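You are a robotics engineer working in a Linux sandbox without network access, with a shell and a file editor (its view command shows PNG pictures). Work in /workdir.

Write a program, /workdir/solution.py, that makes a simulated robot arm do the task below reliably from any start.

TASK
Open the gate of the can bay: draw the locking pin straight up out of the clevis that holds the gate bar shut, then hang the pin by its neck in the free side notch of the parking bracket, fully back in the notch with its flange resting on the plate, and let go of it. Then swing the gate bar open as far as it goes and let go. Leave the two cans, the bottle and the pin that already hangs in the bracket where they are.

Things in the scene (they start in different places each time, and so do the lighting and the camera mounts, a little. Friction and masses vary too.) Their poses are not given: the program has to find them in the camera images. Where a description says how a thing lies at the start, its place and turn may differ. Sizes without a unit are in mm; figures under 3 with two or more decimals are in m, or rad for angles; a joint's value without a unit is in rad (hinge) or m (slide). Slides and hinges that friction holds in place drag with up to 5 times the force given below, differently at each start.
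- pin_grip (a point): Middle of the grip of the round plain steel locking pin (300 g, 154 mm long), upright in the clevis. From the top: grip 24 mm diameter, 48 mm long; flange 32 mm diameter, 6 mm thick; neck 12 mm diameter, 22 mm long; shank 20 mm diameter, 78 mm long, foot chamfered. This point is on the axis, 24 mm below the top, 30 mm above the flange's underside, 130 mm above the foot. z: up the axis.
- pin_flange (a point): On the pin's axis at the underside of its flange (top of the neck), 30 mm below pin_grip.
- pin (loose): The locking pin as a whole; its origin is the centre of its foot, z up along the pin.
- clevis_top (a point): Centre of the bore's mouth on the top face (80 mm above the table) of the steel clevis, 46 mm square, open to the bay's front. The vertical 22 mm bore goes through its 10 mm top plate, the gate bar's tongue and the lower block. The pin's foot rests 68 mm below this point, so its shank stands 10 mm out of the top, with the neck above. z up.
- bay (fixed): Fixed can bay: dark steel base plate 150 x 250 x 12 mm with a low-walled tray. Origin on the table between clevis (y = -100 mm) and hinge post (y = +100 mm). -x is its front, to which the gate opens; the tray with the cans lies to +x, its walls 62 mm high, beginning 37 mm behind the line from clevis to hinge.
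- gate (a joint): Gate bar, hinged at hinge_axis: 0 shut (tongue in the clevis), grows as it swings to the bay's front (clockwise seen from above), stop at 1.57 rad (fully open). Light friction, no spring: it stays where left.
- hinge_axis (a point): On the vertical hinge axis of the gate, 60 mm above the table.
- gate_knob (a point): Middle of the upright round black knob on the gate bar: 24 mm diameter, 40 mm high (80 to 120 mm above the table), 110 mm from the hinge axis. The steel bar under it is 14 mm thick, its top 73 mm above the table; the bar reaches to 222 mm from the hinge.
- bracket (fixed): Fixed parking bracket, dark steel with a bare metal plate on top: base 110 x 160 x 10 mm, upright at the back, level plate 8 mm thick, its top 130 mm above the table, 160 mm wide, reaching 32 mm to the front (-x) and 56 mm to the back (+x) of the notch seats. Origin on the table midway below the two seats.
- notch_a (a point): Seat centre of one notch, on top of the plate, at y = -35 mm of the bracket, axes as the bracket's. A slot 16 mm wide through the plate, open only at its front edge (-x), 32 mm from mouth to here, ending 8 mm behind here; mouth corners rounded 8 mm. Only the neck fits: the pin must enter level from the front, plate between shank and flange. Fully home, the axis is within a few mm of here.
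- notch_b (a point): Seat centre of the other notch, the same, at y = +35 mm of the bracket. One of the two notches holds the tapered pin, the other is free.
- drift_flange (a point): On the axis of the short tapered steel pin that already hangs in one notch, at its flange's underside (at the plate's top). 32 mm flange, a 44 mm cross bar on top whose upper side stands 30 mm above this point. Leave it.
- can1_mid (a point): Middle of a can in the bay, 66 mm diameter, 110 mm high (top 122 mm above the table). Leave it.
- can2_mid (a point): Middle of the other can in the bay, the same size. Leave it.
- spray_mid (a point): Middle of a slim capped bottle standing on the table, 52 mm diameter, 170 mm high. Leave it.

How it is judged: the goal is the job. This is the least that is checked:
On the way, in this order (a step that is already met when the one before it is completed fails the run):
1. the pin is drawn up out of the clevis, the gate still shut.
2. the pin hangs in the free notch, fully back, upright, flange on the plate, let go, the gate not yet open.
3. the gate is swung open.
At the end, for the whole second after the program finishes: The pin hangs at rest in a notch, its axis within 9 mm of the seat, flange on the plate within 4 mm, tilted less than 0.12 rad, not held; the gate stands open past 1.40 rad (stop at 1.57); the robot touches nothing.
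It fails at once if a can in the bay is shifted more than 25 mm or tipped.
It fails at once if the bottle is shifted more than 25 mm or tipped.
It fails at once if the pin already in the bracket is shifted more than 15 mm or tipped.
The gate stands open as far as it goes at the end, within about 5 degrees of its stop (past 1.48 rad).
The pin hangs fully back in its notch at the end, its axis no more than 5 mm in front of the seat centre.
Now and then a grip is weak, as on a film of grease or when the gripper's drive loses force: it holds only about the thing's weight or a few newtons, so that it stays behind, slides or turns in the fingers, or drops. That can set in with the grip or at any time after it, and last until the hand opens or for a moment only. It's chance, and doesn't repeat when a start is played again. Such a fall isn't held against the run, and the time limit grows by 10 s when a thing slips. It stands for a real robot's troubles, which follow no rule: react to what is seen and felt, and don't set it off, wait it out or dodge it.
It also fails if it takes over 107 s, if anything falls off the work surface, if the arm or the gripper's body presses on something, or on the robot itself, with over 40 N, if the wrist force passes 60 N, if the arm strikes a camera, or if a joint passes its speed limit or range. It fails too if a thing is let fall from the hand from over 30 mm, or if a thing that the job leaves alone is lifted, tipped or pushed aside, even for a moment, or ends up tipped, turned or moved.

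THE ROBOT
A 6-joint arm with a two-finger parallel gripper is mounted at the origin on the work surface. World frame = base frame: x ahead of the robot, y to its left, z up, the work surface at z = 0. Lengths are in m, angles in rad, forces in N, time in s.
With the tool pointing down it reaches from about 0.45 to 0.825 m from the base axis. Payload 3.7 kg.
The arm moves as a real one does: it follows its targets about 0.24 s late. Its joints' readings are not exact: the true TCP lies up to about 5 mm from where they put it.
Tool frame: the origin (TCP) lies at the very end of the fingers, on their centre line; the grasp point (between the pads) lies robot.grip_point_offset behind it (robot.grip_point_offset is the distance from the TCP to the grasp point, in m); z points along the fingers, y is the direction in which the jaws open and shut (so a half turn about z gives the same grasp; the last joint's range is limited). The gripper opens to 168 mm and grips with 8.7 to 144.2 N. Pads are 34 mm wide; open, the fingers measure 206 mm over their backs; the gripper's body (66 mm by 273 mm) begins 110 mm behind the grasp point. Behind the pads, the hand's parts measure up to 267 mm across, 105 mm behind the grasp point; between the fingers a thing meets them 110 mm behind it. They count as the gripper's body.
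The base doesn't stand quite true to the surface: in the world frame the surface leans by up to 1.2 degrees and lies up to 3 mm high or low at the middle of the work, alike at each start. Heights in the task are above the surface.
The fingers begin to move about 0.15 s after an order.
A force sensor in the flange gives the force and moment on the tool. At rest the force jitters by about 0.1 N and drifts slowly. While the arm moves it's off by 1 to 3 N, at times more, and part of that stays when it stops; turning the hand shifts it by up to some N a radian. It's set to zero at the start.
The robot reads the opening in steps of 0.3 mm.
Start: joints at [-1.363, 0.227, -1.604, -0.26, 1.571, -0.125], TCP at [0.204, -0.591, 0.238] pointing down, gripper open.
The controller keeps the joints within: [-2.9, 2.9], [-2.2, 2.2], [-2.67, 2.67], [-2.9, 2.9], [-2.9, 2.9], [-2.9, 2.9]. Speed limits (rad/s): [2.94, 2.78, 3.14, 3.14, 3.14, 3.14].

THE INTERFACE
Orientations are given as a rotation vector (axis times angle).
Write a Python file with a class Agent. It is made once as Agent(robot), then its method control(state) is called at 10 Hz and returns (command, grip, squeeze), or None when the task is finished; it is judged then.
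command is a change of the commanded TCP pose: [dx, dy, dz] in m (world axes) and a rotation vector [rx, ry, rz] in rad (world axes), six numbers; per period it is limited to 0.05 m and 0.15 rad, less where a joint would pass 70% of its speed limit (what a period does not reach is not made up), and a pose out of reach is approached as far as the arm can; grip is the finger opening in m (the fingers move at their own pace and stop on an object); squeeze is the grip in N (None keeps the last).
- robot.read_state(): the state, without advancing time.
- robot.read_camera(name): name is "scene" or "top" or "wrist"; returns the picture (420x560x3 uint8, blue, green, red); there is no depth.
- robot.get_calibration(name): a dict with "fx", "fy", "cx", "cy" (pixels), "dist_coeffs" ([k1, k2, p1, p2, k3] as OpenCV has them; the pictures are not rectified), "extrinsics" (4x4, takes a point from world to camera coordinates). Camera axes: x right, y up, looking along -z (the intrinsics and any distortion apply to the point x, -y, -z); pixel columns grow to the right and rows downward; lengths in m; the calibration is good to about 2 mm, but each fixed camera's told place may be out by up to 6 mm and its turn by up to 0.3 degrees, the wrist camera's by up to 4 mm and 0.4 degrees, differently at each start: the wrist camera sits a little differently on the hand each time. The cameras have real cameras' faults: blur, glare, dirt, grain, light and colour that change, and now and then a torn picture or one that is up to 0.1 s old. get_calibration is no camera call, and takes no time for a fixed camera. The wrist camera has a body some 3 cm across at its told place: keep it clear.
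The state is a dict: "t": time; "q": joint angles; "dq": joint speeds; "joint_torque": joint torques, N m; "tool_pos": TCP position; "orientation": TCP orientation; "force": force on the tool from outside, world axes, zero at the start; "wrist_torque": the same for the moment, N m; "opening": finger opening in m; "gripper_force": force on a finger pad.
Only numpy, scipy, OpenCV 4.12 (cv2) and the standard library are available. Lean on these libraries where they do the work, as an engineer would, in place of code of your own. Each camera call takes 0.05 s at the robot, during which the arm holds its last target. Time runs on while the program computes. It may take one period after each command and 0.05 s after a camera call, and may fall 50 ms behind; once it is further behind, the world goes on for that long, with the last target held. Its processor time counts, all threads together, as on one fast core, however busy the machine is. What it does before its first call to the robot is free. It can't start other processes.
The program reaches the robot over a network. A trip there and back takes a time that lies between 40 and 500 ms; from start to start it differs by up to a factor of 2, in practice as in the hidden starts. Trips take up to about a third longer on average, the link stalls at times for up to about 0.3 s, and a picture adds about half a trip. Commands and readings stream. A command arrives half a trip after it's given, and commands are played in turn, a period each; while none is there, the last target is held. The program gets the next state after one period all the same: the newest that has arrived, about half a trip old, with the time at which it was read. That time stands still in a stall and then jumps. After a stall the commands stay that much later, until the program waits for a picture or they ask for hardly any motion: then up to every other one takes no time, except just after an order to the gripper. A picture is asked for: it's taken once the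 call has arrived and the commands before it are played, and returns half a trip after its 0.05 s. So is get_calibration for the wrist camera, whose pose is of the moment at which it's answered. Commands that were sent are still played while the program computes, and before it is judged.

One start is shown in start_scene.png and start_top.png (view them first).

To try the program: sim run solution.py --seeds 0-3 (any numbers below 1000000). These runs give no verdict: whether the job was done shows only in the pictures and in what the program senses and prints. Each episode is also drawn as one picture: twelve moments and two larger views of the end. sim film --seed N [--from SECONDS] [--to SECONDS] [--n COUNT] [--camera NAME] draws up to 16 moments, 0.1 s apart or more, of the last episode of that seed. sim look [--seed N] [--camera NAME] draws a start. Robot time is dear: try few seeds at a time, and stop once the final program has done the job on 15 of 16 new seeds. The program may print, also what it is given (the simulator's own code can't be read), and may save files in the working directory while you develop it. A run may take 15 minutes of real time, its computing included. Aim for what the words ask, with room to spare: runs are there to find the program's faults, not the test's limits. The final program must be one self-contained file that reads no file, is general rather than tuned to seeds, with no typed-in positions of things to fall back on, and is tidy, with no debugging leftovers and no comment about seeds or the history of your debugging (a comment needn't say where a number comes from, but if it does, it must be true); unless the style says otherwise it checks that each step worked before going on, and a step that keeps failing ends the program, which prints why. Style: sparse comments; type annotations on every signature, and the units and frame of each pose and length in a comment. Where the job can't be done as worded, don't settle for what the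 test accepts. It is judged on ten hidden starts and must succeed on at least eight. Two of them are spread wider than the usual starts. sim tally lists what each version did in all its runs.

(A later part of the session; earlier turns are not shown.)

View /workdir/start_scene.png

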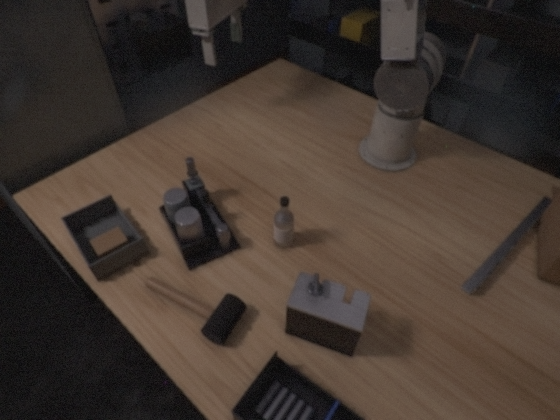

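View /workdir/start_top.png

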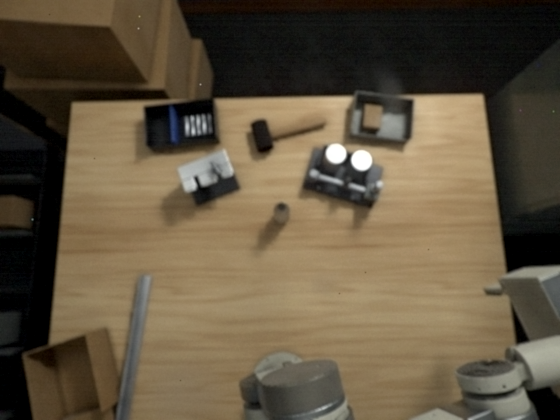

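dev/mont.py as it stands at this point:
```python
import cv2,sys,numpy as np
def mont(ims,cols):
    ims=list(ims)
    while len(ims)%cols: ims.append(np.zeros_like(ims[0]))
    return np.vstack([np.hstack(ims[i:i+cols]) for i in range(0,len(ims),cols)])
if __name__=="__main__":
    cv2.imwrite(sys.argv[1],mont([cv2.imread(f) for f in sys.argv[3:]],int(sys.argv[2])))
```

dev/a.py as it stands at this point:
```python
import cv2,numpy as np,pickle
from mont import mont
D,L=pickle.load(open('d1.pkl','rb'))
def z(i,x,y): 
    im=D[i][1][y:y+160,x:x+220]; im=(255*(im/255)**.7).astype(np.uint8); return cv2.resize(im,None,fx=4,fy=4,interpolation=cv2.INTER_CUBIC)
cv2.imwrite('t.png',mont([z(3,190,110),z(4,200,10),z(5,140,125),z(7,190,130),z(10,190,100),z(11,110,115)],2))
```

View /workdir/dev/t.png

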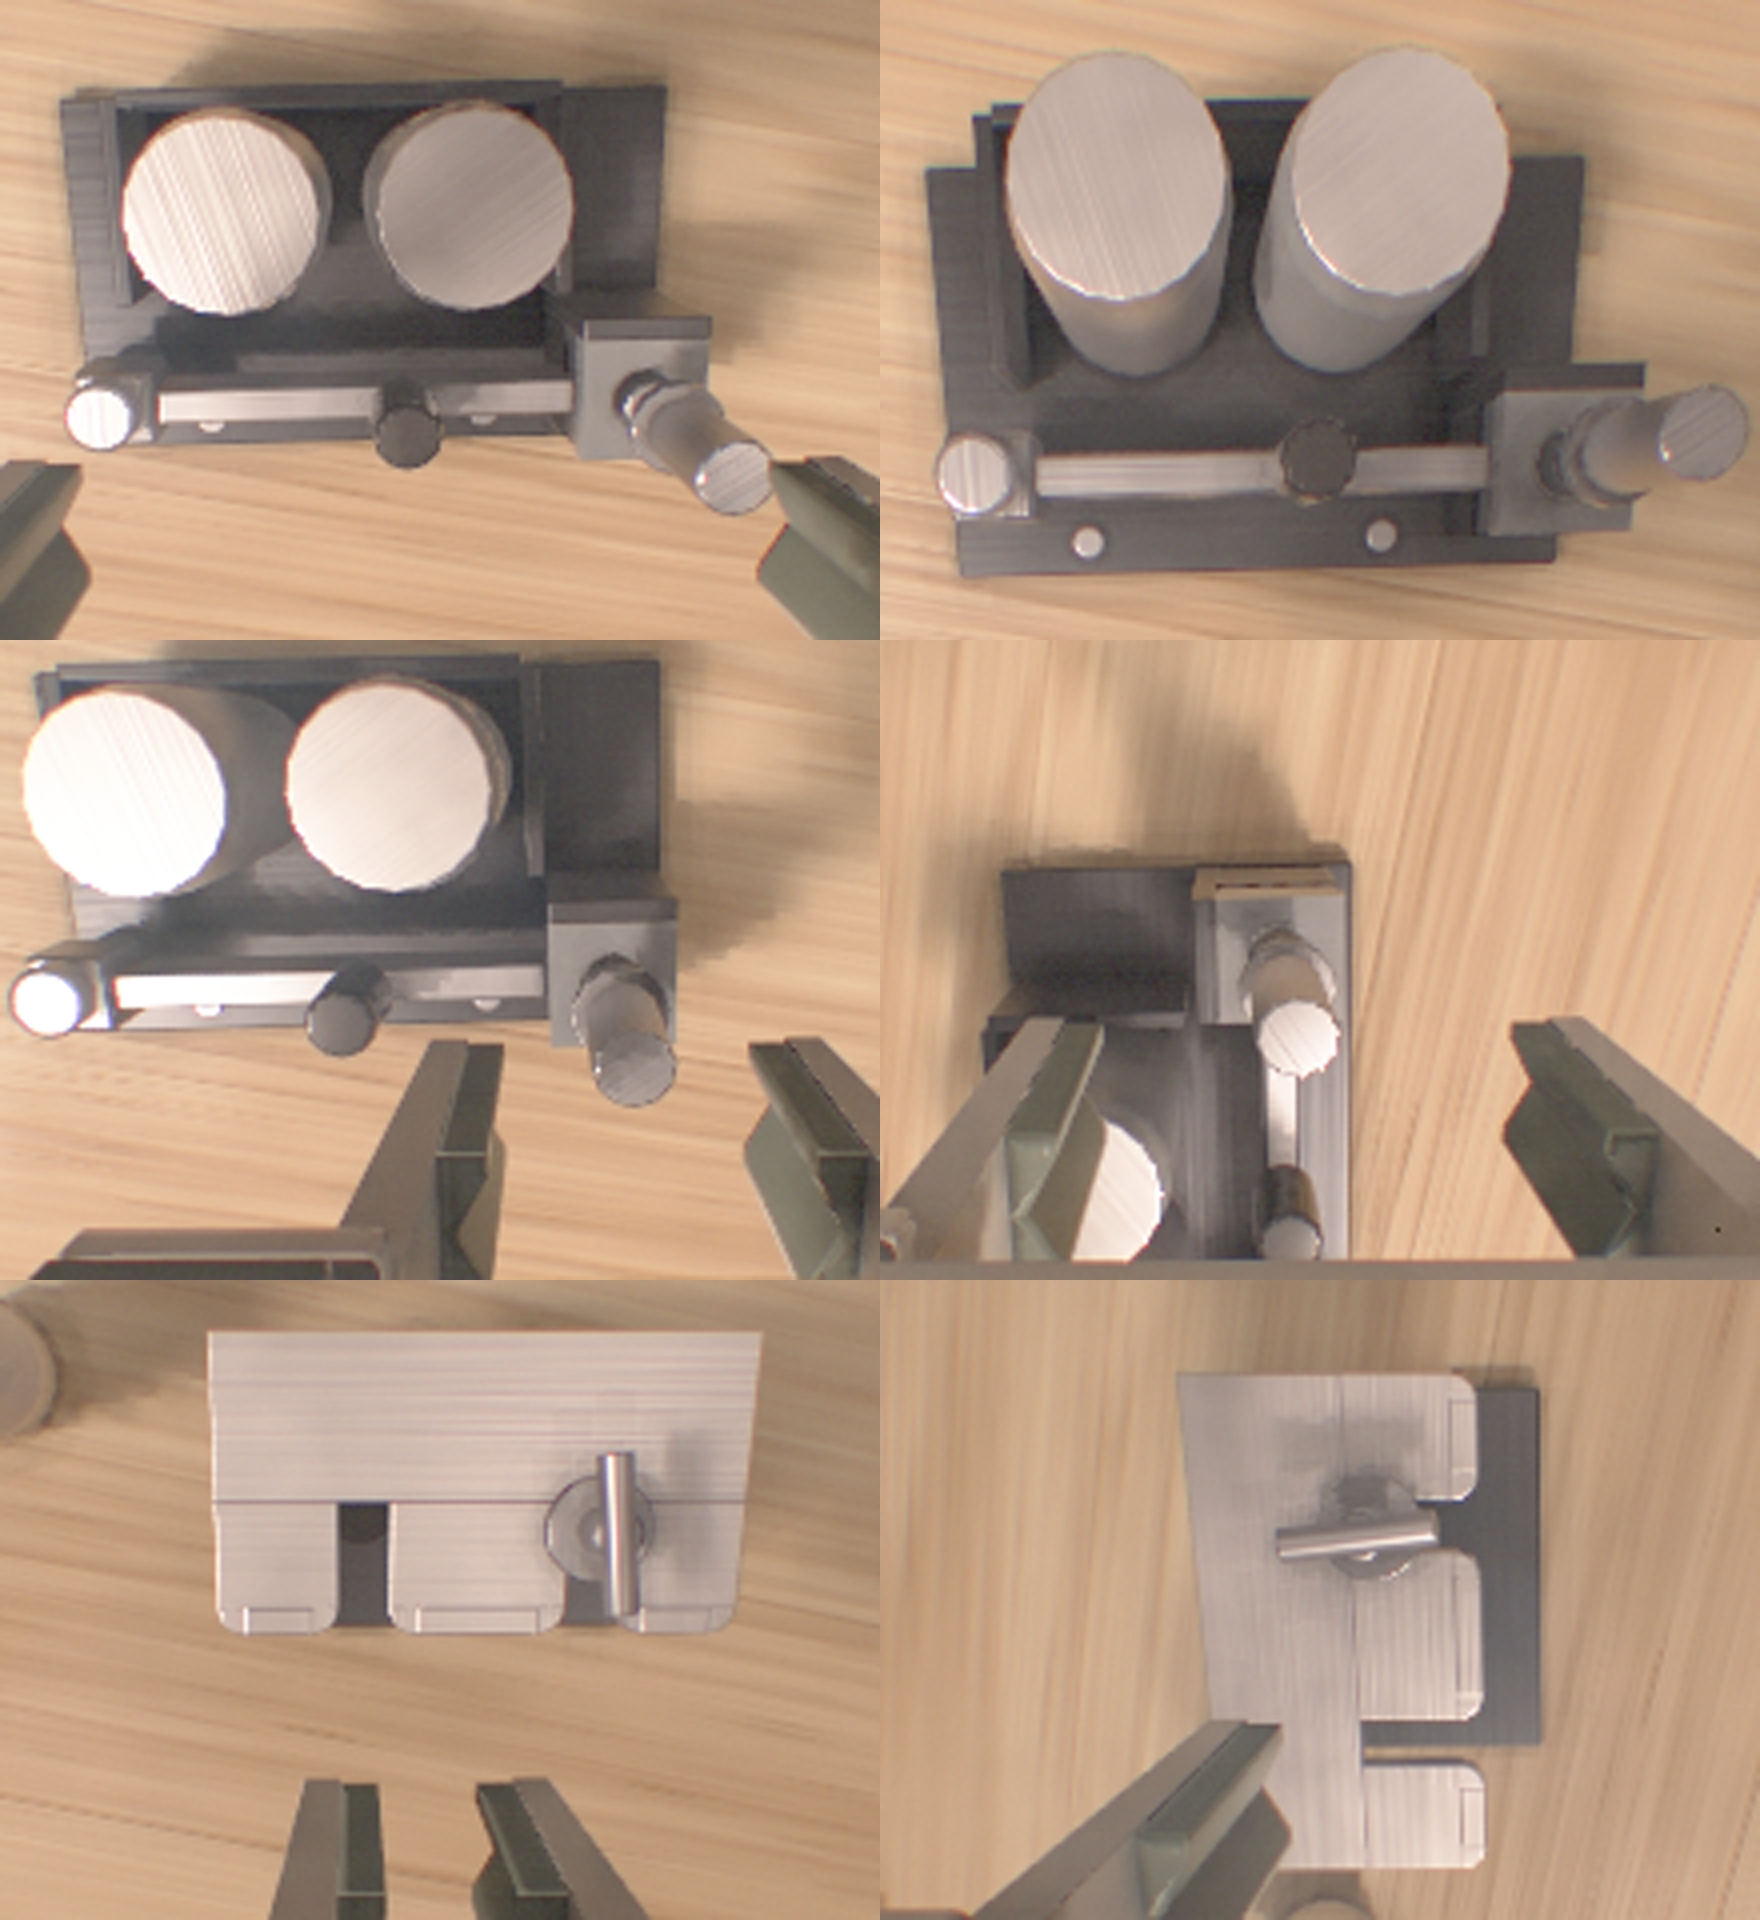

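```bash
cd /workdir/dev; cat > a.py <<'E'
import cv2,numpy as np,pickle
from mont import mont
from scipy.optimize import least_squares
from scipy.spatial.transform import Rotation as R
np.set_printoptions(precision=4,suppress=True,linewidth=150)
D,L=pickle.load(open('d1.pkl','rb'))
def ray(i,u,v):
    c=D[i][2];T=np.linalg.inv(c['extrinsics']); d=T[:3,:3]@np.array([(u-c['cx'])/c['fx'],-(v-c['cy'])/c['fy'],-1]);return T[:3,3],d/np.linalg.norm(d)
def bp(i,u,v,z):
    o,d=ray(i,u,v);return o+d*(z-o[2])/d[2]
f=lambda x,y:(200+(x-880)/4-.375,10+y/4-.375)
cs=np.array([bp(4,*f(*p),.012) for p in [(926,169),(1585,157),(1554,561),(961,576)]]);print(cs,np.linalg.norm(cs-np.roll(cs,1,0),axis=1))
k=bp(4,*f(1318,458),.12);p=bp(4,*f(1702,431),.166);print(k,p)
ey=cs[0]-cs[1]+cs[3]-cs[2];ey/=np.linalg.norm(ey);ex=np.cross(ey,[0,0,1]);o=k+ey*.01;o[2]=0
def rect(i,z):
    X,Y=np.meshgrid(np.arange(.14,-.06,-.0005),np.arange(.14,-.14,-.0005),indexing='ij')
    P=o+X[...,None]*ex+Y[...,None]*ey+[0,0,z];c=D[i][2];Q=P@c['extrinsics'][:3,:3].T+c['extrinsics'][:3,3]
    im=cv2.remap(D[i][1],(c['cx']+c['fx']*Q[...,0]/-Q[...,2]).astype('f'),(c['cy']+c['fy']*Q[...,1]/Q[...,2]).astype('f'),cv2.INTER_CUBIC)
    im=(255*(im/255)**.6).astype(np.uint8)
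    im[::20,::20]=(0,255,0);im[280,::2]=(0,0,255);im[::2,280]=(0,0,255);im[::2,80]=(0,0,255);im[::2,480]=(0,0,255)
    cv2.putText(im,f'{i} {z}',(5,15),0,.5,(0,0,0));return im
cv2.imwrite('t.png',mont([rect(i,z) for z in (.012,.062,.08,.1) for i in (3,4,6)],3))
# kinematics
q=np.array([l[0]['q'] for l in L]);P=np.array([l[0]['tool_pos'] for l in L])
def fk(x,q):
    a=q[:,1];b=a-q[:,2];c=b+q[:,3]
    r=x[0]*np.sin(a)+x[1]*np.sin(b)+x[2]*np.sin(c)+x[5]*np.cos(c)*np.sin(q[:,4]);z=x[3]+x[0]*np.cos(a)+x[1]*np.cos(b)+x[2]*np.cos(c)-x[5]*np.sin(c)*np.sin(q[:,4])
    y=x[4]+x[6]*np.cos(q[:,4])
    return np.c_[r*np.cos(q[:,0])-y*np.sin(q[:,0]),r*np.sin(q[:,0])+y*np.cos(q[:,0]),z]
s=least_squares(lambda x:(fk(x,q)-P).ravel(),[.4,.4,.1,.2,.1,.3,0]);print(s.x,np.abs(s.fun).max())
O=R.from_rotvec([l[0]['orientation'] for l in L])
for s5 in (1,-1):
  M=R.from_euler('z',q[:,:1])*R.from_euler('y',(q[:,1]-q[:,2]+q[:,3]-np.pi/2)[:,None])*R.from_euler('x',s5*(q[:,4:5]-np.pi/2))*R.from_euler('z',-q[:,5:])*R.from_euler('x',np.pi)
  print(s5,(M*O.inv()).magnitude().max())
for d in D[2:]:
  if d[0]=='wrist':
    T=np.eye(4);T[:3,:3]=R.from_rotvec(d[3]['orientation']).as_matrix();T[:3,3]=d[3]['tool_pos'];M=np.linalg.inv(d[2]['extrinsics']@T);print(M[:3,3],R.from_matrix(M[:3,:3]).as_rotvec())
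for l in L[25:75]: print(round(l[0]['t'],2),l[0]['tool_pos'],l[1],l[0]['force'])
E
python3 a.py
```

View /workdir/dev/t.png

```text
[[0.6602 0.4486 0.012 ]
 [0.7044 0.2012 0.012 ]
 [0.5576 0.1748 0.012 ]
 [0.5114 0.4208 0.012 ]] [0.1513 0.2513 0.1492 0.2504]
[0.5702 0.2919 0.12  ] [0.5873 0.2017 0.166 ]
[ 0.3346  0.3257  0.2302  0.3096  0.078   0.3134 -0.3134] 3.3306690738754696e-16
1 1.1439788585339528e-15
-1 0.0011117633446937596
[ 0.0882 -0.0163 -0.2205] [2.0839 2.0828 0.2719]
[ 0.0882 -0.0163 -0.2205] [2.0839 2.0828 0.2719]
[ 0.0882 -0.0163 -0.2205] [2.0839 2.0828 0.2719]
[ 0.0882 -0.0163 -0.2205] [2.0839 2.0828 0.2719]
[ 0.0882 -0.0163 -0.2205] [2.0839 2.0828 0.2719]
[ 0.0882 -0.0163 -0.2205] [2.0839 2.0828 0.2719]
[ 0.0882 -0.0163 -0.2205] [2.0839 2.0828 0.2719]
[ 0.0882 -0.0163 -0.2205] [2.0839 2.0828 0.2719]
[ 0.0882 -0.0163 -0.2205] [2.0839 2.0828 0.2719]
2.95 [ 0.5976 -0.3011  0.3495] [ 0.6  -0.3   0.35] [-3.9024 -0.478   0.0382]
3.05 [ 0.5986 -0.301   0.3501] [ 0.6  -0.3   0.35] [-4.0557 -0.8706 -0.4811]
3.14 [ 0.599  -0.301   0.3505] [ 0.6  -0.3   0.35] [-4.1564 -1.1834 -0.5655]
3.25 [ 0.5994 -0.3008  0.3505] [ 0.6  -0.3   0.35] [-4.265  -1.216  -0.1721]
3.35 [ 0.5996 -0.3005  0.3503] [ 0.6  -0.3   0.35] [-4.5955 -1.153  -0.0222]
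3.45 [ 0.5998 -0.3004  0.3502] [ 0.6    -0.2941  0.35  ] [-4.8311 -1.0599 -0.3081]
3.55 [ 0.5999 -0.3003  0.3502] [ 0.6    -0.2778  0.35  ] [-4.8895 -0.9636 -0.142 ]
3.65 [ 0.6001 -0.2999  0.3502] [ 0.6    -0.2531  0.35  ] [-4.9848 -1.5324 -0.2302]
3.75 [ 0.6    -0.2966  0.3492] [ 0.6    -0.2222  0.35  ] [-4.7013 -2.5402 -1.0417]
3.85 [ 0.5998 -0.2866  0.3484] [ 0.6    -0.1872  0.35  ] [-4.4882 -3.6577 -0.1836]
3.95 [ 0.6001 -0.2685  0.3491] [ 0.6  -0.15  0.35] [-4.8096 -2.7219 -0.608 ]
4.05 [ 0.6006 -0.2436  0.3502] [ 0.6    -0.1128  0.35  ] [-4.6898 -2.6702 -0.1553]
4.15 [ 0.601  -0.2132  0.3508] [ 0.6    -0.0778  0.35  ] [-4.8744 -2.889  -0.5134]
4.25 [ 0.6013 -0.1791  0.3513] [ 0.6    -0.0469  0.35  ] [-4.6775 -2.9063  0.4944]
4.35 [ 0.6016 -0.1433  0.3516] [ 0.6    -0.0222  0.35  ] [-5.0646 -3.0024 -1.2643]
4.44 [ 0.6016 -0.1107  0.3518] [ 0.6    -0.0059  0.35  ] [-5.3661 -2.4027 -0.2854]
4.55 [ 0.6014 -0.0747  0.3518] [0.6  0.   0.35] [-4.8541 -0.4119 -1.0265]
4.65 [ 0.6011 -0.046   0.3517] [0.6  0.   0.35] [-5.1563 -1.0426 -0.6045]
4.75 [ 0.6006 -0.0238  0.3514] [0.6  0.   0.35] [-6.0812 -1.7069  0.1628]
4.84 [ 0.6003 -0.0109  0.3512] [0.6  0.   0.35] [-6.041  -0.7528  0.1314]
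4.95 [ 0.6001 -0.0045  0.3506] [0.6  0.   0.35] [-5.8173 -1.583  -0.7301]
5.05 [ 0.6001 -0.0029  0.3504] [0.6  0.   0.35] [-6.1705 -2.75   -0.1399]
5.14 [ 0.6    -0.0023  0.3503] [0.6  0.   0.35] [-6.2615 -3.1387 -0.6223]
5.25 [ 0.6    -0.0016  0.3503] [0.6  0.   0.35] [-6.413  -3.654   0.0001]
5.33 [ 0.6    -0.0012  0.3503] [0.6  0.   0.35] [-6.1197 -2.9039 -0.3121]
5.9 [ 0.6    -0.0002  0.3503] [0.5996 0.0043 0.3478] [-5.976  -2.9899 -0.2013]
6.0 [ 0.6    -0.0002  0.3503] [0.5985 0.0162 0.3417] [-5.6376 -2.9941 -0.1359]
6.1 [0.6001 0.0002 0.35  ] [0.5969 0.0346 0.3323] [-5.8671 -2.8103  0.1023]
6.21 [0.6    0.0033 0.3478] [0.5947 0.0581 0.3203] [-5.8314 -4.6182  0.5184]
6.31 [0.5993 0.0115 0.3431] [0.5922 0.0854 0.3063] [-6.6076 -4.5613  0.4919]
6.41 [0.5982 0.0259 0.3362] [0.5895 0.1153 0.291 ] [-6.0311 -4.2019  0.4796]
6.51 [0.5965 0.0448 0.3272] [0.5867 0.1465 0.275 ] [-7.4493 -4.0841  0.0079]
6.59 [0.5951 0.063  0.3186] [0.5838 0.1776 0.259 ] [-6.2553 -4.5165 -0.1715]
6.71 [0.5928 0.0931 0.3042] [0.5811 0.2075 0.2437] [-5.0199 -3.6727  1.2215]
6.79 [0.5908 0.1171 0.2921] [0.5786 0.2348 0.2297] [-6.2347 -3.7854 -0.1404]
6.91 [0.5876 0.1523 0.274 ] [0.5765 0.2583 0.2177] [-7.0702 -2.5387  0.4446]
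7.01 [0.5846 0.1825 0.2585] [0.5748 0.2767 0.2083] [-6.2452 -3.4724  0.2407]
7.11 [0.5816 0.2111 0.2437] [0.5737 0.2886 0.2022] [-6.5844 -2.1338  0.0999]
7.2 [0.579  0.235  0.2311] [0.5733 0.2929 0.2   ] [-6.4985 -2.0596 -0.351 ]
7.31 [0.576  0.259  0.2182] [0.5733 0.2929 0.2   ] [-5.9373 -2.0002 -0.4818]
7.4 [0.5735 0.274  0.2091] [0.5733 0.2929 0.2   ] [-6.888  -1.9046 -0.5329]
7.51 [0.5727 0.2848 0.2033] [0.5733 0.2929 0.2   ] [-6.576  -1.3925 -0.9944]
7.61 [0.5732 0.289  0.2017] [0.5733 0.2929 0.2   ] [-6.2278 -2.7079 -0.75  ]
7.71 [0.5738 0.2905 0.2016] [0.5733 0.2929 0.2   ] [-6.2489 -3.0291 -0.3302]
7.81 [0.574  0.2912 0.2015] [0.5733 0.2929 0.2   ] [-5.8873 -3.2848 -0.4643]
7.91 [0.5739 0.2917 0.2011] [0.5733 0.2929 0.2   ] [-5.9607 -3.2202 -0.1086]
8.0 [0.5737 0.2921 0.2007] [0.5733 0.2929 0.2   ] [-6.2952 -3.393  -0.057 ]
8.53 [0.5734 0.2928 0.2002] [0.5608 0.2929 0.2   ] [-6.4417 -3.5314  0.2424]
8.62 [0.5734 0.2927 0.2002] [0.5311 0.2929 0.2   ] [-6.1489 -3.7597  0.0736]
8.71 [0.5729 0.2928 0.2001] [0.4956 0.2929 0.2   ] [-4.491  -3.7007  0.9645]
```

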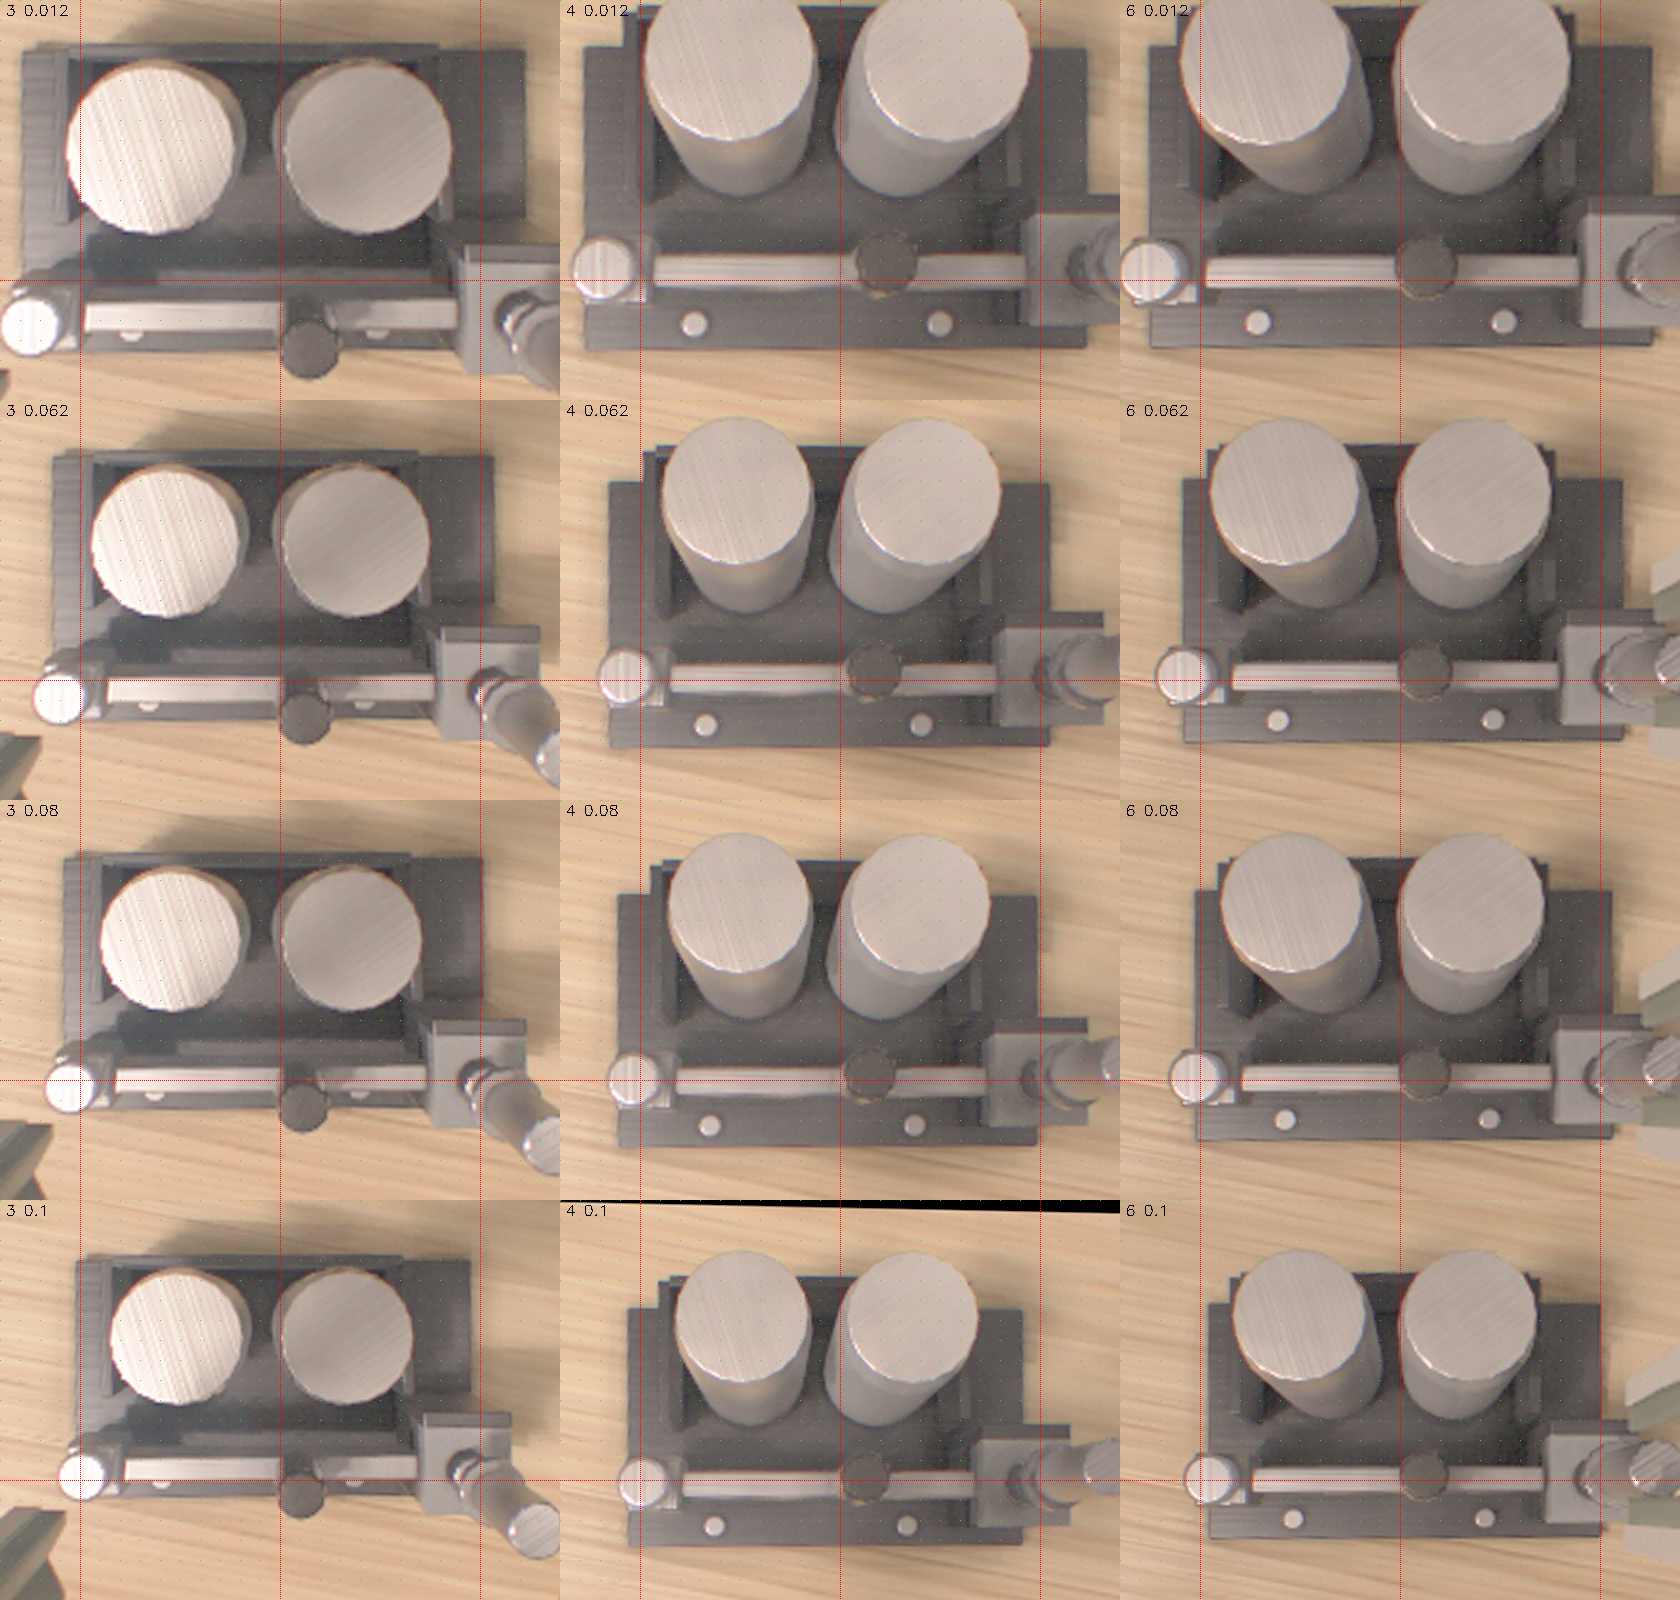

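```bash
cd /workdir/dev; cat > part1.py <<'E'
"""Draw the locking pin, hang it in the parking bracket and swing the gate open.

Lengths are in m, angles in rad, forces in N and times in s unless a comment says otherwise.
A pose is a 4x4 matrix that takes points from a thing's own frame to the frame named with it.
"""
from collections.abc import Callable, Generator, Sequence
from dataclasses import dataclass, field

import cv2
import numpy as np
from scipy.ndimage import map_coordinates
from scipy.optimize import least_squares
from scipy.sparse.csgraph import dijkstra
from scipy.spatial.transform import Rotation

Array = np.ndarray
Vector = Sequence[float] | Array
MM = 1e-3
UP = np.array([0.0, 0.0, 1.0])


class Failure(Exception):
    """A step that cannot be completed."""


# ---------------------------------------------------------------- geometry

def pose(position: Vector = (0, 0, 0), rotvec: Vector = (0, 0, 0)) -> Array:
    # position (m) and rotvec (rad) in the parent frame
    matrix = np.eye(4)
    matrix[:3, :3] = cv2.Rodrigues(np.array(rotvec, float))[0]
    matrix[:3, 3] = position
    return matrix


def apply(matrix: Array, points: Vector) -> Array:
    # points (m) from the pose's own frame to its parent frame
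    return np.asarray(points, float) @ matrix[:3, :3].T + matrix[:3, 3]


def turn(yaw: float) -> Array:
    # pose turned by yaw (rad) about the parent frame's z
    return pose(rotvec=(0, 0, yaw))


def unit(vectors: Array) -> Array:
    return vectors / np.maximum(np.linalg.norm(vectors, axis=-1, keepdims=True), 1e-12)


class Model:
    """Edges and solids of a rigid thing. Built in mm, stored in m, both in the thing's frame."""

    STEP = 3.0  # mm between edge samples

    def __init__(self) -> None:
        self.points = np.zeros((0, 3))
        self.tangents = np.zeros((0, 3))
        self.radii = np.zeros(0)  # above zero: a sample on the axis of an outline of revolution
        self.boxes: list[Array] = []
        self.cylinders: list[Array] = []

    def _add(self, points: Array, tangents: Array, radius: float = 0.0) -> None:
        self.points = np.vstack([self.points, points * MM])
        self.tangents = np.vstack([self.tangents, np.broadcast_to(unit(tangents), points.shape)])
        self.radii = np.r_[self.radii, np.full(len(points), radius * MM)]

    def line(self, start: Vector, end: Vector, radius: float = 0.0, step: float = STEP) -> None:
        span = np.subtract(end, start, dtype=float)
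        count = max(2, round(np.linalg.norm(span) / step))
        self._add(start + np.outer((np.arange(count) + 0.5) / count, span), span, radius)

    def outline(self, corners: Sequence[Vector], z: float) -> None:
        for start, end in zip(corners, corners[1:]):
            self.line((*start, z), (*end, z))

    def arc(self, x: float, y: float, z: float, radius: float,
            start: float = 0.0, sweep: float = 2 * np.pi) -> None:
        count = round(radius * sweep / self.STEP)
        angle = start + sweep * (np.arange(count) + 0.5) / count
        radial = np.c_[np.cos(angle), np.sin(angle), np.zeros(count)]
        self._add((x, y, z) + radius * radial, np.cross(UP, radial))

    def box(self, low: Vector, high: Vector, rim: bool = False) -> None:
        self.boxes.append(np.array([low, high]) * MM)
        if rim:
            self.outline([low[:2], (high[0], low[1]), high[:2], (low[0], high[1]), low[:2]], high[2])

    def cylinder(self, x: float, y: float, radius: float, bottom: float, top: float,
                 rim: bool = False, sides: bool = False) -> None:
        self.cylinders.append(np.array([x, y, radius, bottom, top]) * MM)
        if rim:
            self.arc(x, y, top, radius)
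        if sides:
            self.line((x, y, bottom), (x, y, top), radius)
            self.line((x, y, top), (x, y, bottom), radius)

    def edges(self, eye: Array) -> Array:
        # edge samples as seen from eye; m, the thing's frame
        return self.points + self.radii[:, None] * unit(np.cross(self.tangents, eye - self.points))

    def hides(self, points: Array, eye: Array) -> Array:
        """Which points (m, the thing's frame) have one of the solids between them and eye."""
        ray = unit(eye - points) + 1e-9
        hidden = np.zeros(len(points), bool)
        for low, high in self.boxes:
            a, b = (low - points) / ray, (high - points) / ray
            hidden |= np.maximum(a, b).min(1) - np.minimum(a, b).max(1).clip(0) > 1 * MM
        flat = (ray[:, :2] ** 2).sum(1)
        for x, y, radius, bottom, top in self.cylinders:
            offset = points[:, :2] - (x, y)
            middle = -(offset * ray[:, :2]).sum(1) / flat
            half = np.sqrt((middle ** 2 - ((offset ** 2).sum(1) - (0.99 * radius) ** 2) / flat).clip(0))
            a, b = (bottom - points[:, 2]) / ray[:, 2], (top - points[:, 2]) / ray[:, 2]
            enter = np.maximum(middle - half, np.minimum(a, b)).clip(0)
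            hidden |= np.minimum(middle + half, np.maximum(a, b)) - enter > 1 * MM
        return hidden


def add_pin(model: Model, x: float, y: float, foot: float) -> Model:
    # x, y, foot: centre of the pin's foot; mm, the model's frame
    model.cylinder(x, y, 10, foot, foot + 78, sides=True)
    model.cylinder(x, y, 6, foot + 78, foot + 100, sides=True)
    model.cylinder(x, y, 16, foot + 100, foot + 106, rim=True, sides=True)
    model.cylinder(x, y, 12, foot + 106, foot + 154, rim=True, sides=True)
    return model


def add_gate(model: Model, y: float) -> Model:
    # y: place of the hinge axis; mm, the model's frame
    model.box((-7, y - 222, 47), (7, y, 73))
    for x in (-7, 7):
        model.line((x, y - 222, 73), (x, y - 20, 73))
    model.cylinder(0, y - 110, 12, 80, 120, rim=True, sides=True)
    return model


def bay_model() -> Model:
    model = Model()
    model.box((-35, -125, 0), (115, 125, 12), rim=True)
    model.box((37, -76, 12), (115, 94, 62))
    for y in (-29, 47):
        model.cylinder(74, y, 39, 12, 123)
    model.box((-23, -123, 12), (23, -77, 80), rim=True)
    model.box((23, -123, 12), (31, -77, 80))
    model.outline([(23, -123), (31, -123), (31, -77)], 80)
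    model.box((-15, 85, 12), (15, 115, 78))
    model.cylinder(0, 100, 12, 78, 88, rim=True)
    for y in (-60, 60):
        model.cylinder(-22, y, 6, 12, 16, rim=True)
    return model


def bracket_model() -> Model:
    model = Model()
    model.box((-54, -80, 0), (56, 80, 10))
    model.outline([(40, -80), (-54, -80), (-54, 80), (40, 80)], 10)
    model.box((44, -80, 10), (56, 80, 122))
    model.box((8, -80, 122), (56, 80, 130))
    model.outline([(-24, -80), (56, -80), (56, 80), (-24, 80)], 130)
    for y in (-35, 35):
        model.outline([(-24, y - 8), (8, y - 8), (8, y + 8), (-24, y + 8)], 130)
    for low, high in ((-80, -43), (-27, 27), (43, 80)):
        model.box((-24, low, 122), (8, high, 130))
        model.box((-32, low + 3, 122), (-24, high - 3, 130))
        model.line((-32, low + 8, 130), (-32, high - 8, 130))
        model.arc(-24, low + 8, 130, 8, np.pi, np.pi / 2)
        model.arc(-24, high - 8, 130, 8, np.pi / 2, np.pi / 2)
    return model


def hand_model(opening: float) -> Model:
    """Generous solids of the fingers at an opening (m), in the tool frame, to mask them out."""
    model, half = Model(), opening / 2 / MM
    for inner, outer, bottom in ((half - 4, half + 22, 4), (half - 4, half + 52, -90)):
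        model.box((-21, inner, -125), (21, outer, bottom))
        model.box((-21, -outer, -125), (21, -inner, bottom))
    model.box((-36, -140, -200), (36, 140, -116))
    return model


# ---------------------------------------------------------------- vision

class View:
    """A picture and its calibration."""

    def __init__(self, image: Array, calibration: dict, mount: Array | None = None,
                 opening: float = 0.0) -> None:
        self.matrix = np.array([[calibration["fx"], 0, calibration["cx"]],
                                [0, calibration["fy"], calibration["cy"]], [0, 0, 1]])
        self.image = cv2.undistort(image, self.matrix, np.asarray(calibration["dist_coeffs"], float))
        self.told = np.linalg.inv(calibration["extrinsics"])  # camera pose as told; m, world
        self.camera = self.told  # camera pose, best estimate; m, world
        self.tool = None if mount is None else self.told @ np.linalg.inv(mount)  # m, world
        self.opening = opening  # m
        self.masks = [] if mount is None else [(hand_model(opening), self.tool)]
        shade = cv2.GaussianBlur(self.image.astype(np.float32), (0, 0), 0.7)
        shade = 2 * np.sqrt(shade / np.median(shade[:280:4, ::4]).clip(1) + 0.05)
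        self.gradient = [cv2.Sobel(shade, cv2.CV_32F, *order, scale=1 / 8) for order in ((1, 0), (0, 1))]

    def project(self, points: Array, frame: Array | None = None, camera: Array | None = None) -> Array:
        """Pixels of points (m) given in the world, or in frame (a world pose)."""
        to_camera = np.linalg.inv(self.camera if camera is None else camera)
        local = apply(to_camera if frame is None else to_camera @ frame, points) * (1, -1, -1)
        return local[..., :2] / local[..., 2:].clip(0.01) * np.diag(self.matrix)[:2] + self.matrix[:2, 2]

    def sees(self, points: Array, solids: Sequence[tuple[Model, Array]] = ()) -> Array:
        # points: m, world; solids: models with their world poses
        pixels = self.project(points)
        seen = ((pixels > 4) & (pixels < np.array(self.image.shape[1::-1]) - 5)).all(1)
        for model, frame in (*self.masks, *solids):
            back = np.linalg.inv(frame)
            seen &= ~model.hides(apply(back, points), apply(back, self.camera[:3, 3]))
        return seen

    def edges(self, model: Model, frame: Array, masked: bool = True) -> tuple[Array, Array]:
        """Visible edge samples (m, the model's frame) at a world pose, and their pixel normals."""
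        points = model.edges(apply(np.linalg.inv(frame), self.camera[:3, 3]))
        seen = self.sees(apply(frame, points), [(model, frame)]) if masked else slice(None)
        points, tangents = points[seen], model.tangents[seen]
        along = unit(self.project(points + MM * tangents, frame) - self.project(points, frame))
        return points, along[:, ::-1] * (1, -1)

    def strength(self, pixels: Array, normals: Array) -> Array:
        """Edge strength, 0 to 1, across the normals (n x 2) at the pixels (m x n x 2)."""
        gx, gy = (sample(gradient, pixels) for gradient in self.gradient)
        nx, ny = normals[:, :1].astype(np.float32), normals[:, 1:].astype(np.float32)
        across, along = np.abs(gx * nx + gy * ny).max(-1), np.abs(gy * nx - gx * ny).max(-1)
        contrast = (across - along).clip(0)
        return contrast / (contrast + 0.08)


def sample(image: Array, pixels: Array) -> Array:
    return cv2.remap(image, pixels.astype(np.float32), None, cv2.INTER_LINEAR,
                     borderMode=cv2.BORDER_REPLICATE)


def grid(xs: Array, ys: Array, z: float = 0.0) -> Array:
    # points (m) in the frame of the coordinates given, indexed [x, y]
    return np.stack(np.broadcast_arrays(xs[:, None], ys[None, :], z), -1)


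def search(model: Model, frames: Sequence[Array], shifts: Array, views: Sequence[View]) -> tuple[Array, float]:
    """The world pose whose edges match best, among frames moved by shifts (m, world), and its score."""
    best, best_score = frames[0], 0.0
    for frame in frames:
        total, count = np.zeros(len(shifts)), 0
        for view in views:
            points, normals = view.edges(model, frame)
            if len(points):
                total += view.strength(view.project(apply(frame, points) + shifts[:, None]), normals).sum(1)
                count += len(points)
        score = total / max(count, 0.25 * len(model.points))
        if score.max() > best_score:
            best, best_score = pose(shifts[score.argmax()]) @ frame, float(score.max())
    return best, best_score


def match(view: View, model: Model, frame: Array, reach: float, masked: bool = True) -> tuple[Array, ...]:
    """Pair edge samples with picture edges within reach (pixels): points, normals, pixels, weights."""
    points, normals = view.edges(model, frame, masked)
    pixels = view.project(points, frame)
    if not len(points):
        return points, normals, pixels, np.zeros(0)
    offsets = np.arange(-reach - 0.5, reach + 0.51, 0.25)
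    profile = view.strength(pixels + offsets[:, None, None] * normals, normals)
    profile = cv2.GaussianBlur(profile, (1, 7), 0, sigmaY=1.5, borderType=cv2.BORDER_REPLICATE)
    peaks = profile[1:-1] * ((profile[1:-1] >= profile[:-2]) & (profile[1:-1] > profile[2:]))
    pick = (peaks * np.exp(-0.5 * (offsets[1:-1, None] / reach) ** 2)).argmax(0)
    return points, normals, pixels + offsets[1:-1][pick, None] * normals, peaks[pick, np.arange(len(pick))]


def support(model: Model, frame: Array, views: Sequence[View]) -> float:
    """Share of the model's visible edges that the pictures show at this world pose."""
    weights = np.concatenate([match(view, model, frame, 1.0)[3] for view in views])
    return float((weights > 0.3).sum() / max(len(weights), 20))
E
cat > b.py <<'E'
from part1 import *
import pickle,time
from mont import mont
np.set_printoptions(precision=2,suppress=True,linewidth=150)
def draw(v,items,box=None,k=4):
    im=(255*(v.image/255)**.7).astype(np.uint8); im=cv2.resize(im,None,fx=k,fy=k,interpolation=cv2.INTER_CUBIC); allp=[]
    for it in items:
        m,f=it[:2]; p,n=v.edges(m,f,len(it)==2); px=(v.project(p,f)+.5)*k-.5; allp.append(px)
        for x in px: cv2.circle(im,tuple(np.round(x).astype(int)),1,(0,255,0),-1)
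    if box is None: return im
    a=allp[0] if len(allp[0]) else np.array([[280*k,200*k]]);c=(a.min(0)+a.max(0))/2
    return cv2.getRectSubPix(im,box,(float(int(c[0]))+.5,float(int(c[1]))+.5))
if __name__=='__main__':
    D,L=pickle.load(open('d1.pkl','rb'))
    d=D[2];mount=np.linalg.inv(d[2]['extrinsics']@pose(d[3]['tool_pos'],d[3]['orientation']))
    V={i:View(d[1],d[2],mount,d[3]['opening']) for i,d in enumerate(D) if d[0]=='wrist'}
    M=[add_pin(add_gate(bay_model(),100),0,-100,12),bracket_model()]
    F=[pose((.5685,.3018,0),(0,0,.18)),pose((.56,-.197,0),(0,0,.2))]
    I=[[2,3,4,5,6,7],[2,9,10,11]]
    g=np.arange(-20,21,2)*MM
    for k,i in ((0,4),(1,10)):
        t=time.time();F[k],s=search(M[k],[F[k]@turn(a) for a in np.arange(-.15,.151,.025)],grid(g,g).reshape(-1,3),[V[i]]);print(F[k][:3,3]*1e3,s,time.time()-t)
    x=np.zeros(18)
    for reach in (4,3,2,1.5,1.5):
        Fs=[F[k]@pose(x[6+6*k:9+6*k],x[9+6*k:12+6*k]) for k in (0,1)]
        for v in V.values(): v.camera=v.told@pose(x[:3],x[3:6])
        ms=[(k,V[i],match(V[i],M[k],Fs[k],reach)) for k in (0,1) for i in I[k]]
        def res(x):
            Fs=[F[k]@pose(x[6+6*k:9+6*k],x[9+6*k:12+6*k]) for k in (0,1)];C=pose(x[:3],x[3:6])
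            return np.concatenate([((v.project(p,Fs[k],v.told@C)-px)*n).sum(1)*w for k,v,(p,n,px,w) in ms])
        s=least_squares(res,x,loss='cauchy',f_scale=.4,x_scale=1e-3);x=s.x;print(x*1e3,np.std(s.fun))
    print(Fs[0][:3]*1e3,Fs[1][:3]*1e3)
    pickle.dump((Fs,x),open('fit1.pkl','wb'))
    cv2.imwrite('t.png',mont([draw(V[i],[(M[k],Fs[k])],(880,640)) for k,i in ((0,3),(0,4),(0,6),(0,7),(1,10),(1,11))],2))
    for i in (4,5,7,10):
        v=V[i];h=v.opening/2;print(h,v.project(np.array([[.017,-h,0],[.017,h,0],[.017,-h,-.06],[.017,h,-.06]]),v.tool).ravel())
E
python3 b.py
```

View /workdir/dev/t.png

```text
[568.5 303.8   0. ] 0.4856799278338585 0.5545048713684082
[ 548. -203.    0.] 0.5788373415354903 0.2997927665710449
[   -3.11   510.28 -1916.27    -4.78   -12.62     3.48     1.37    -1.42 -1979.18     5.08    -7.54    11.82     4.08     1.38 -1982.74     1.66
   -16.37     7.93] 0.6760624279579813
[   -3.31   465.49 -1748.8     -3.43   -13.32     3.89     1.52    -1.48 -1805.66     6.92    -9.24    12.27     6.01     1.26 -1809.43     0.53
   -30.93     8.57] 0.5076894632927341
[   -3.6    422.82 -1587.9     -3.14   -14.08     3.7      1.56    -1.49 -1639.02     7.16    -9.38    11.99     5.98     1.19 -1642.95    -0.2
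   -30.89     8.33] 0.414247162898364
[   -4.12   354.1  -1328.89    -2.73   -15.27     3.51     1.57    -1.46 -1370.79     7.06    -9.63    12.1      5.97     1.14 -1374.9     -0.75
   -30.98     8.54] 0.3532365329493223
[   -4.23   352.1  -1321.6     -2.53   -15.58     3.23     1.6     -1.44 -1363.14     6.84    -9.42    11.6      5.93     1.07 -1367.32    -1.22
   -30.82     8.57] 0.34535681425580833
[[  981.57  -190.95    -8.16   570.3 ]
 [  190.88   981.57    -8.72   302.65]
 [    9.67     7.01   999.93 -1370.79]] [[  977.86  -207.02   -30.48   553.62]
 [  206.94   978.34    -5.55  -200.7 ]
 [   30.97    -0.88   999.52 -1374.9 ]]
0.084056 [-851.81 8883.27 3097.49 8899.25 -832.85 9248.41 3116.46 9264.39]
0.029944000000000002 [ 419.4  8888.41 1826.29 8894.11  438.36 9253.56 1845.25 9259.25]
0.050008000000000004 [ -51.95 8886.51 2297.64 8896.01  -32.99 9251.65 2316.6  9261.16]
0.012008000000000001 [ 840.75 8890.12 1404.94 8892.4   859.71 9255.26 1423.9  9257.54]
```

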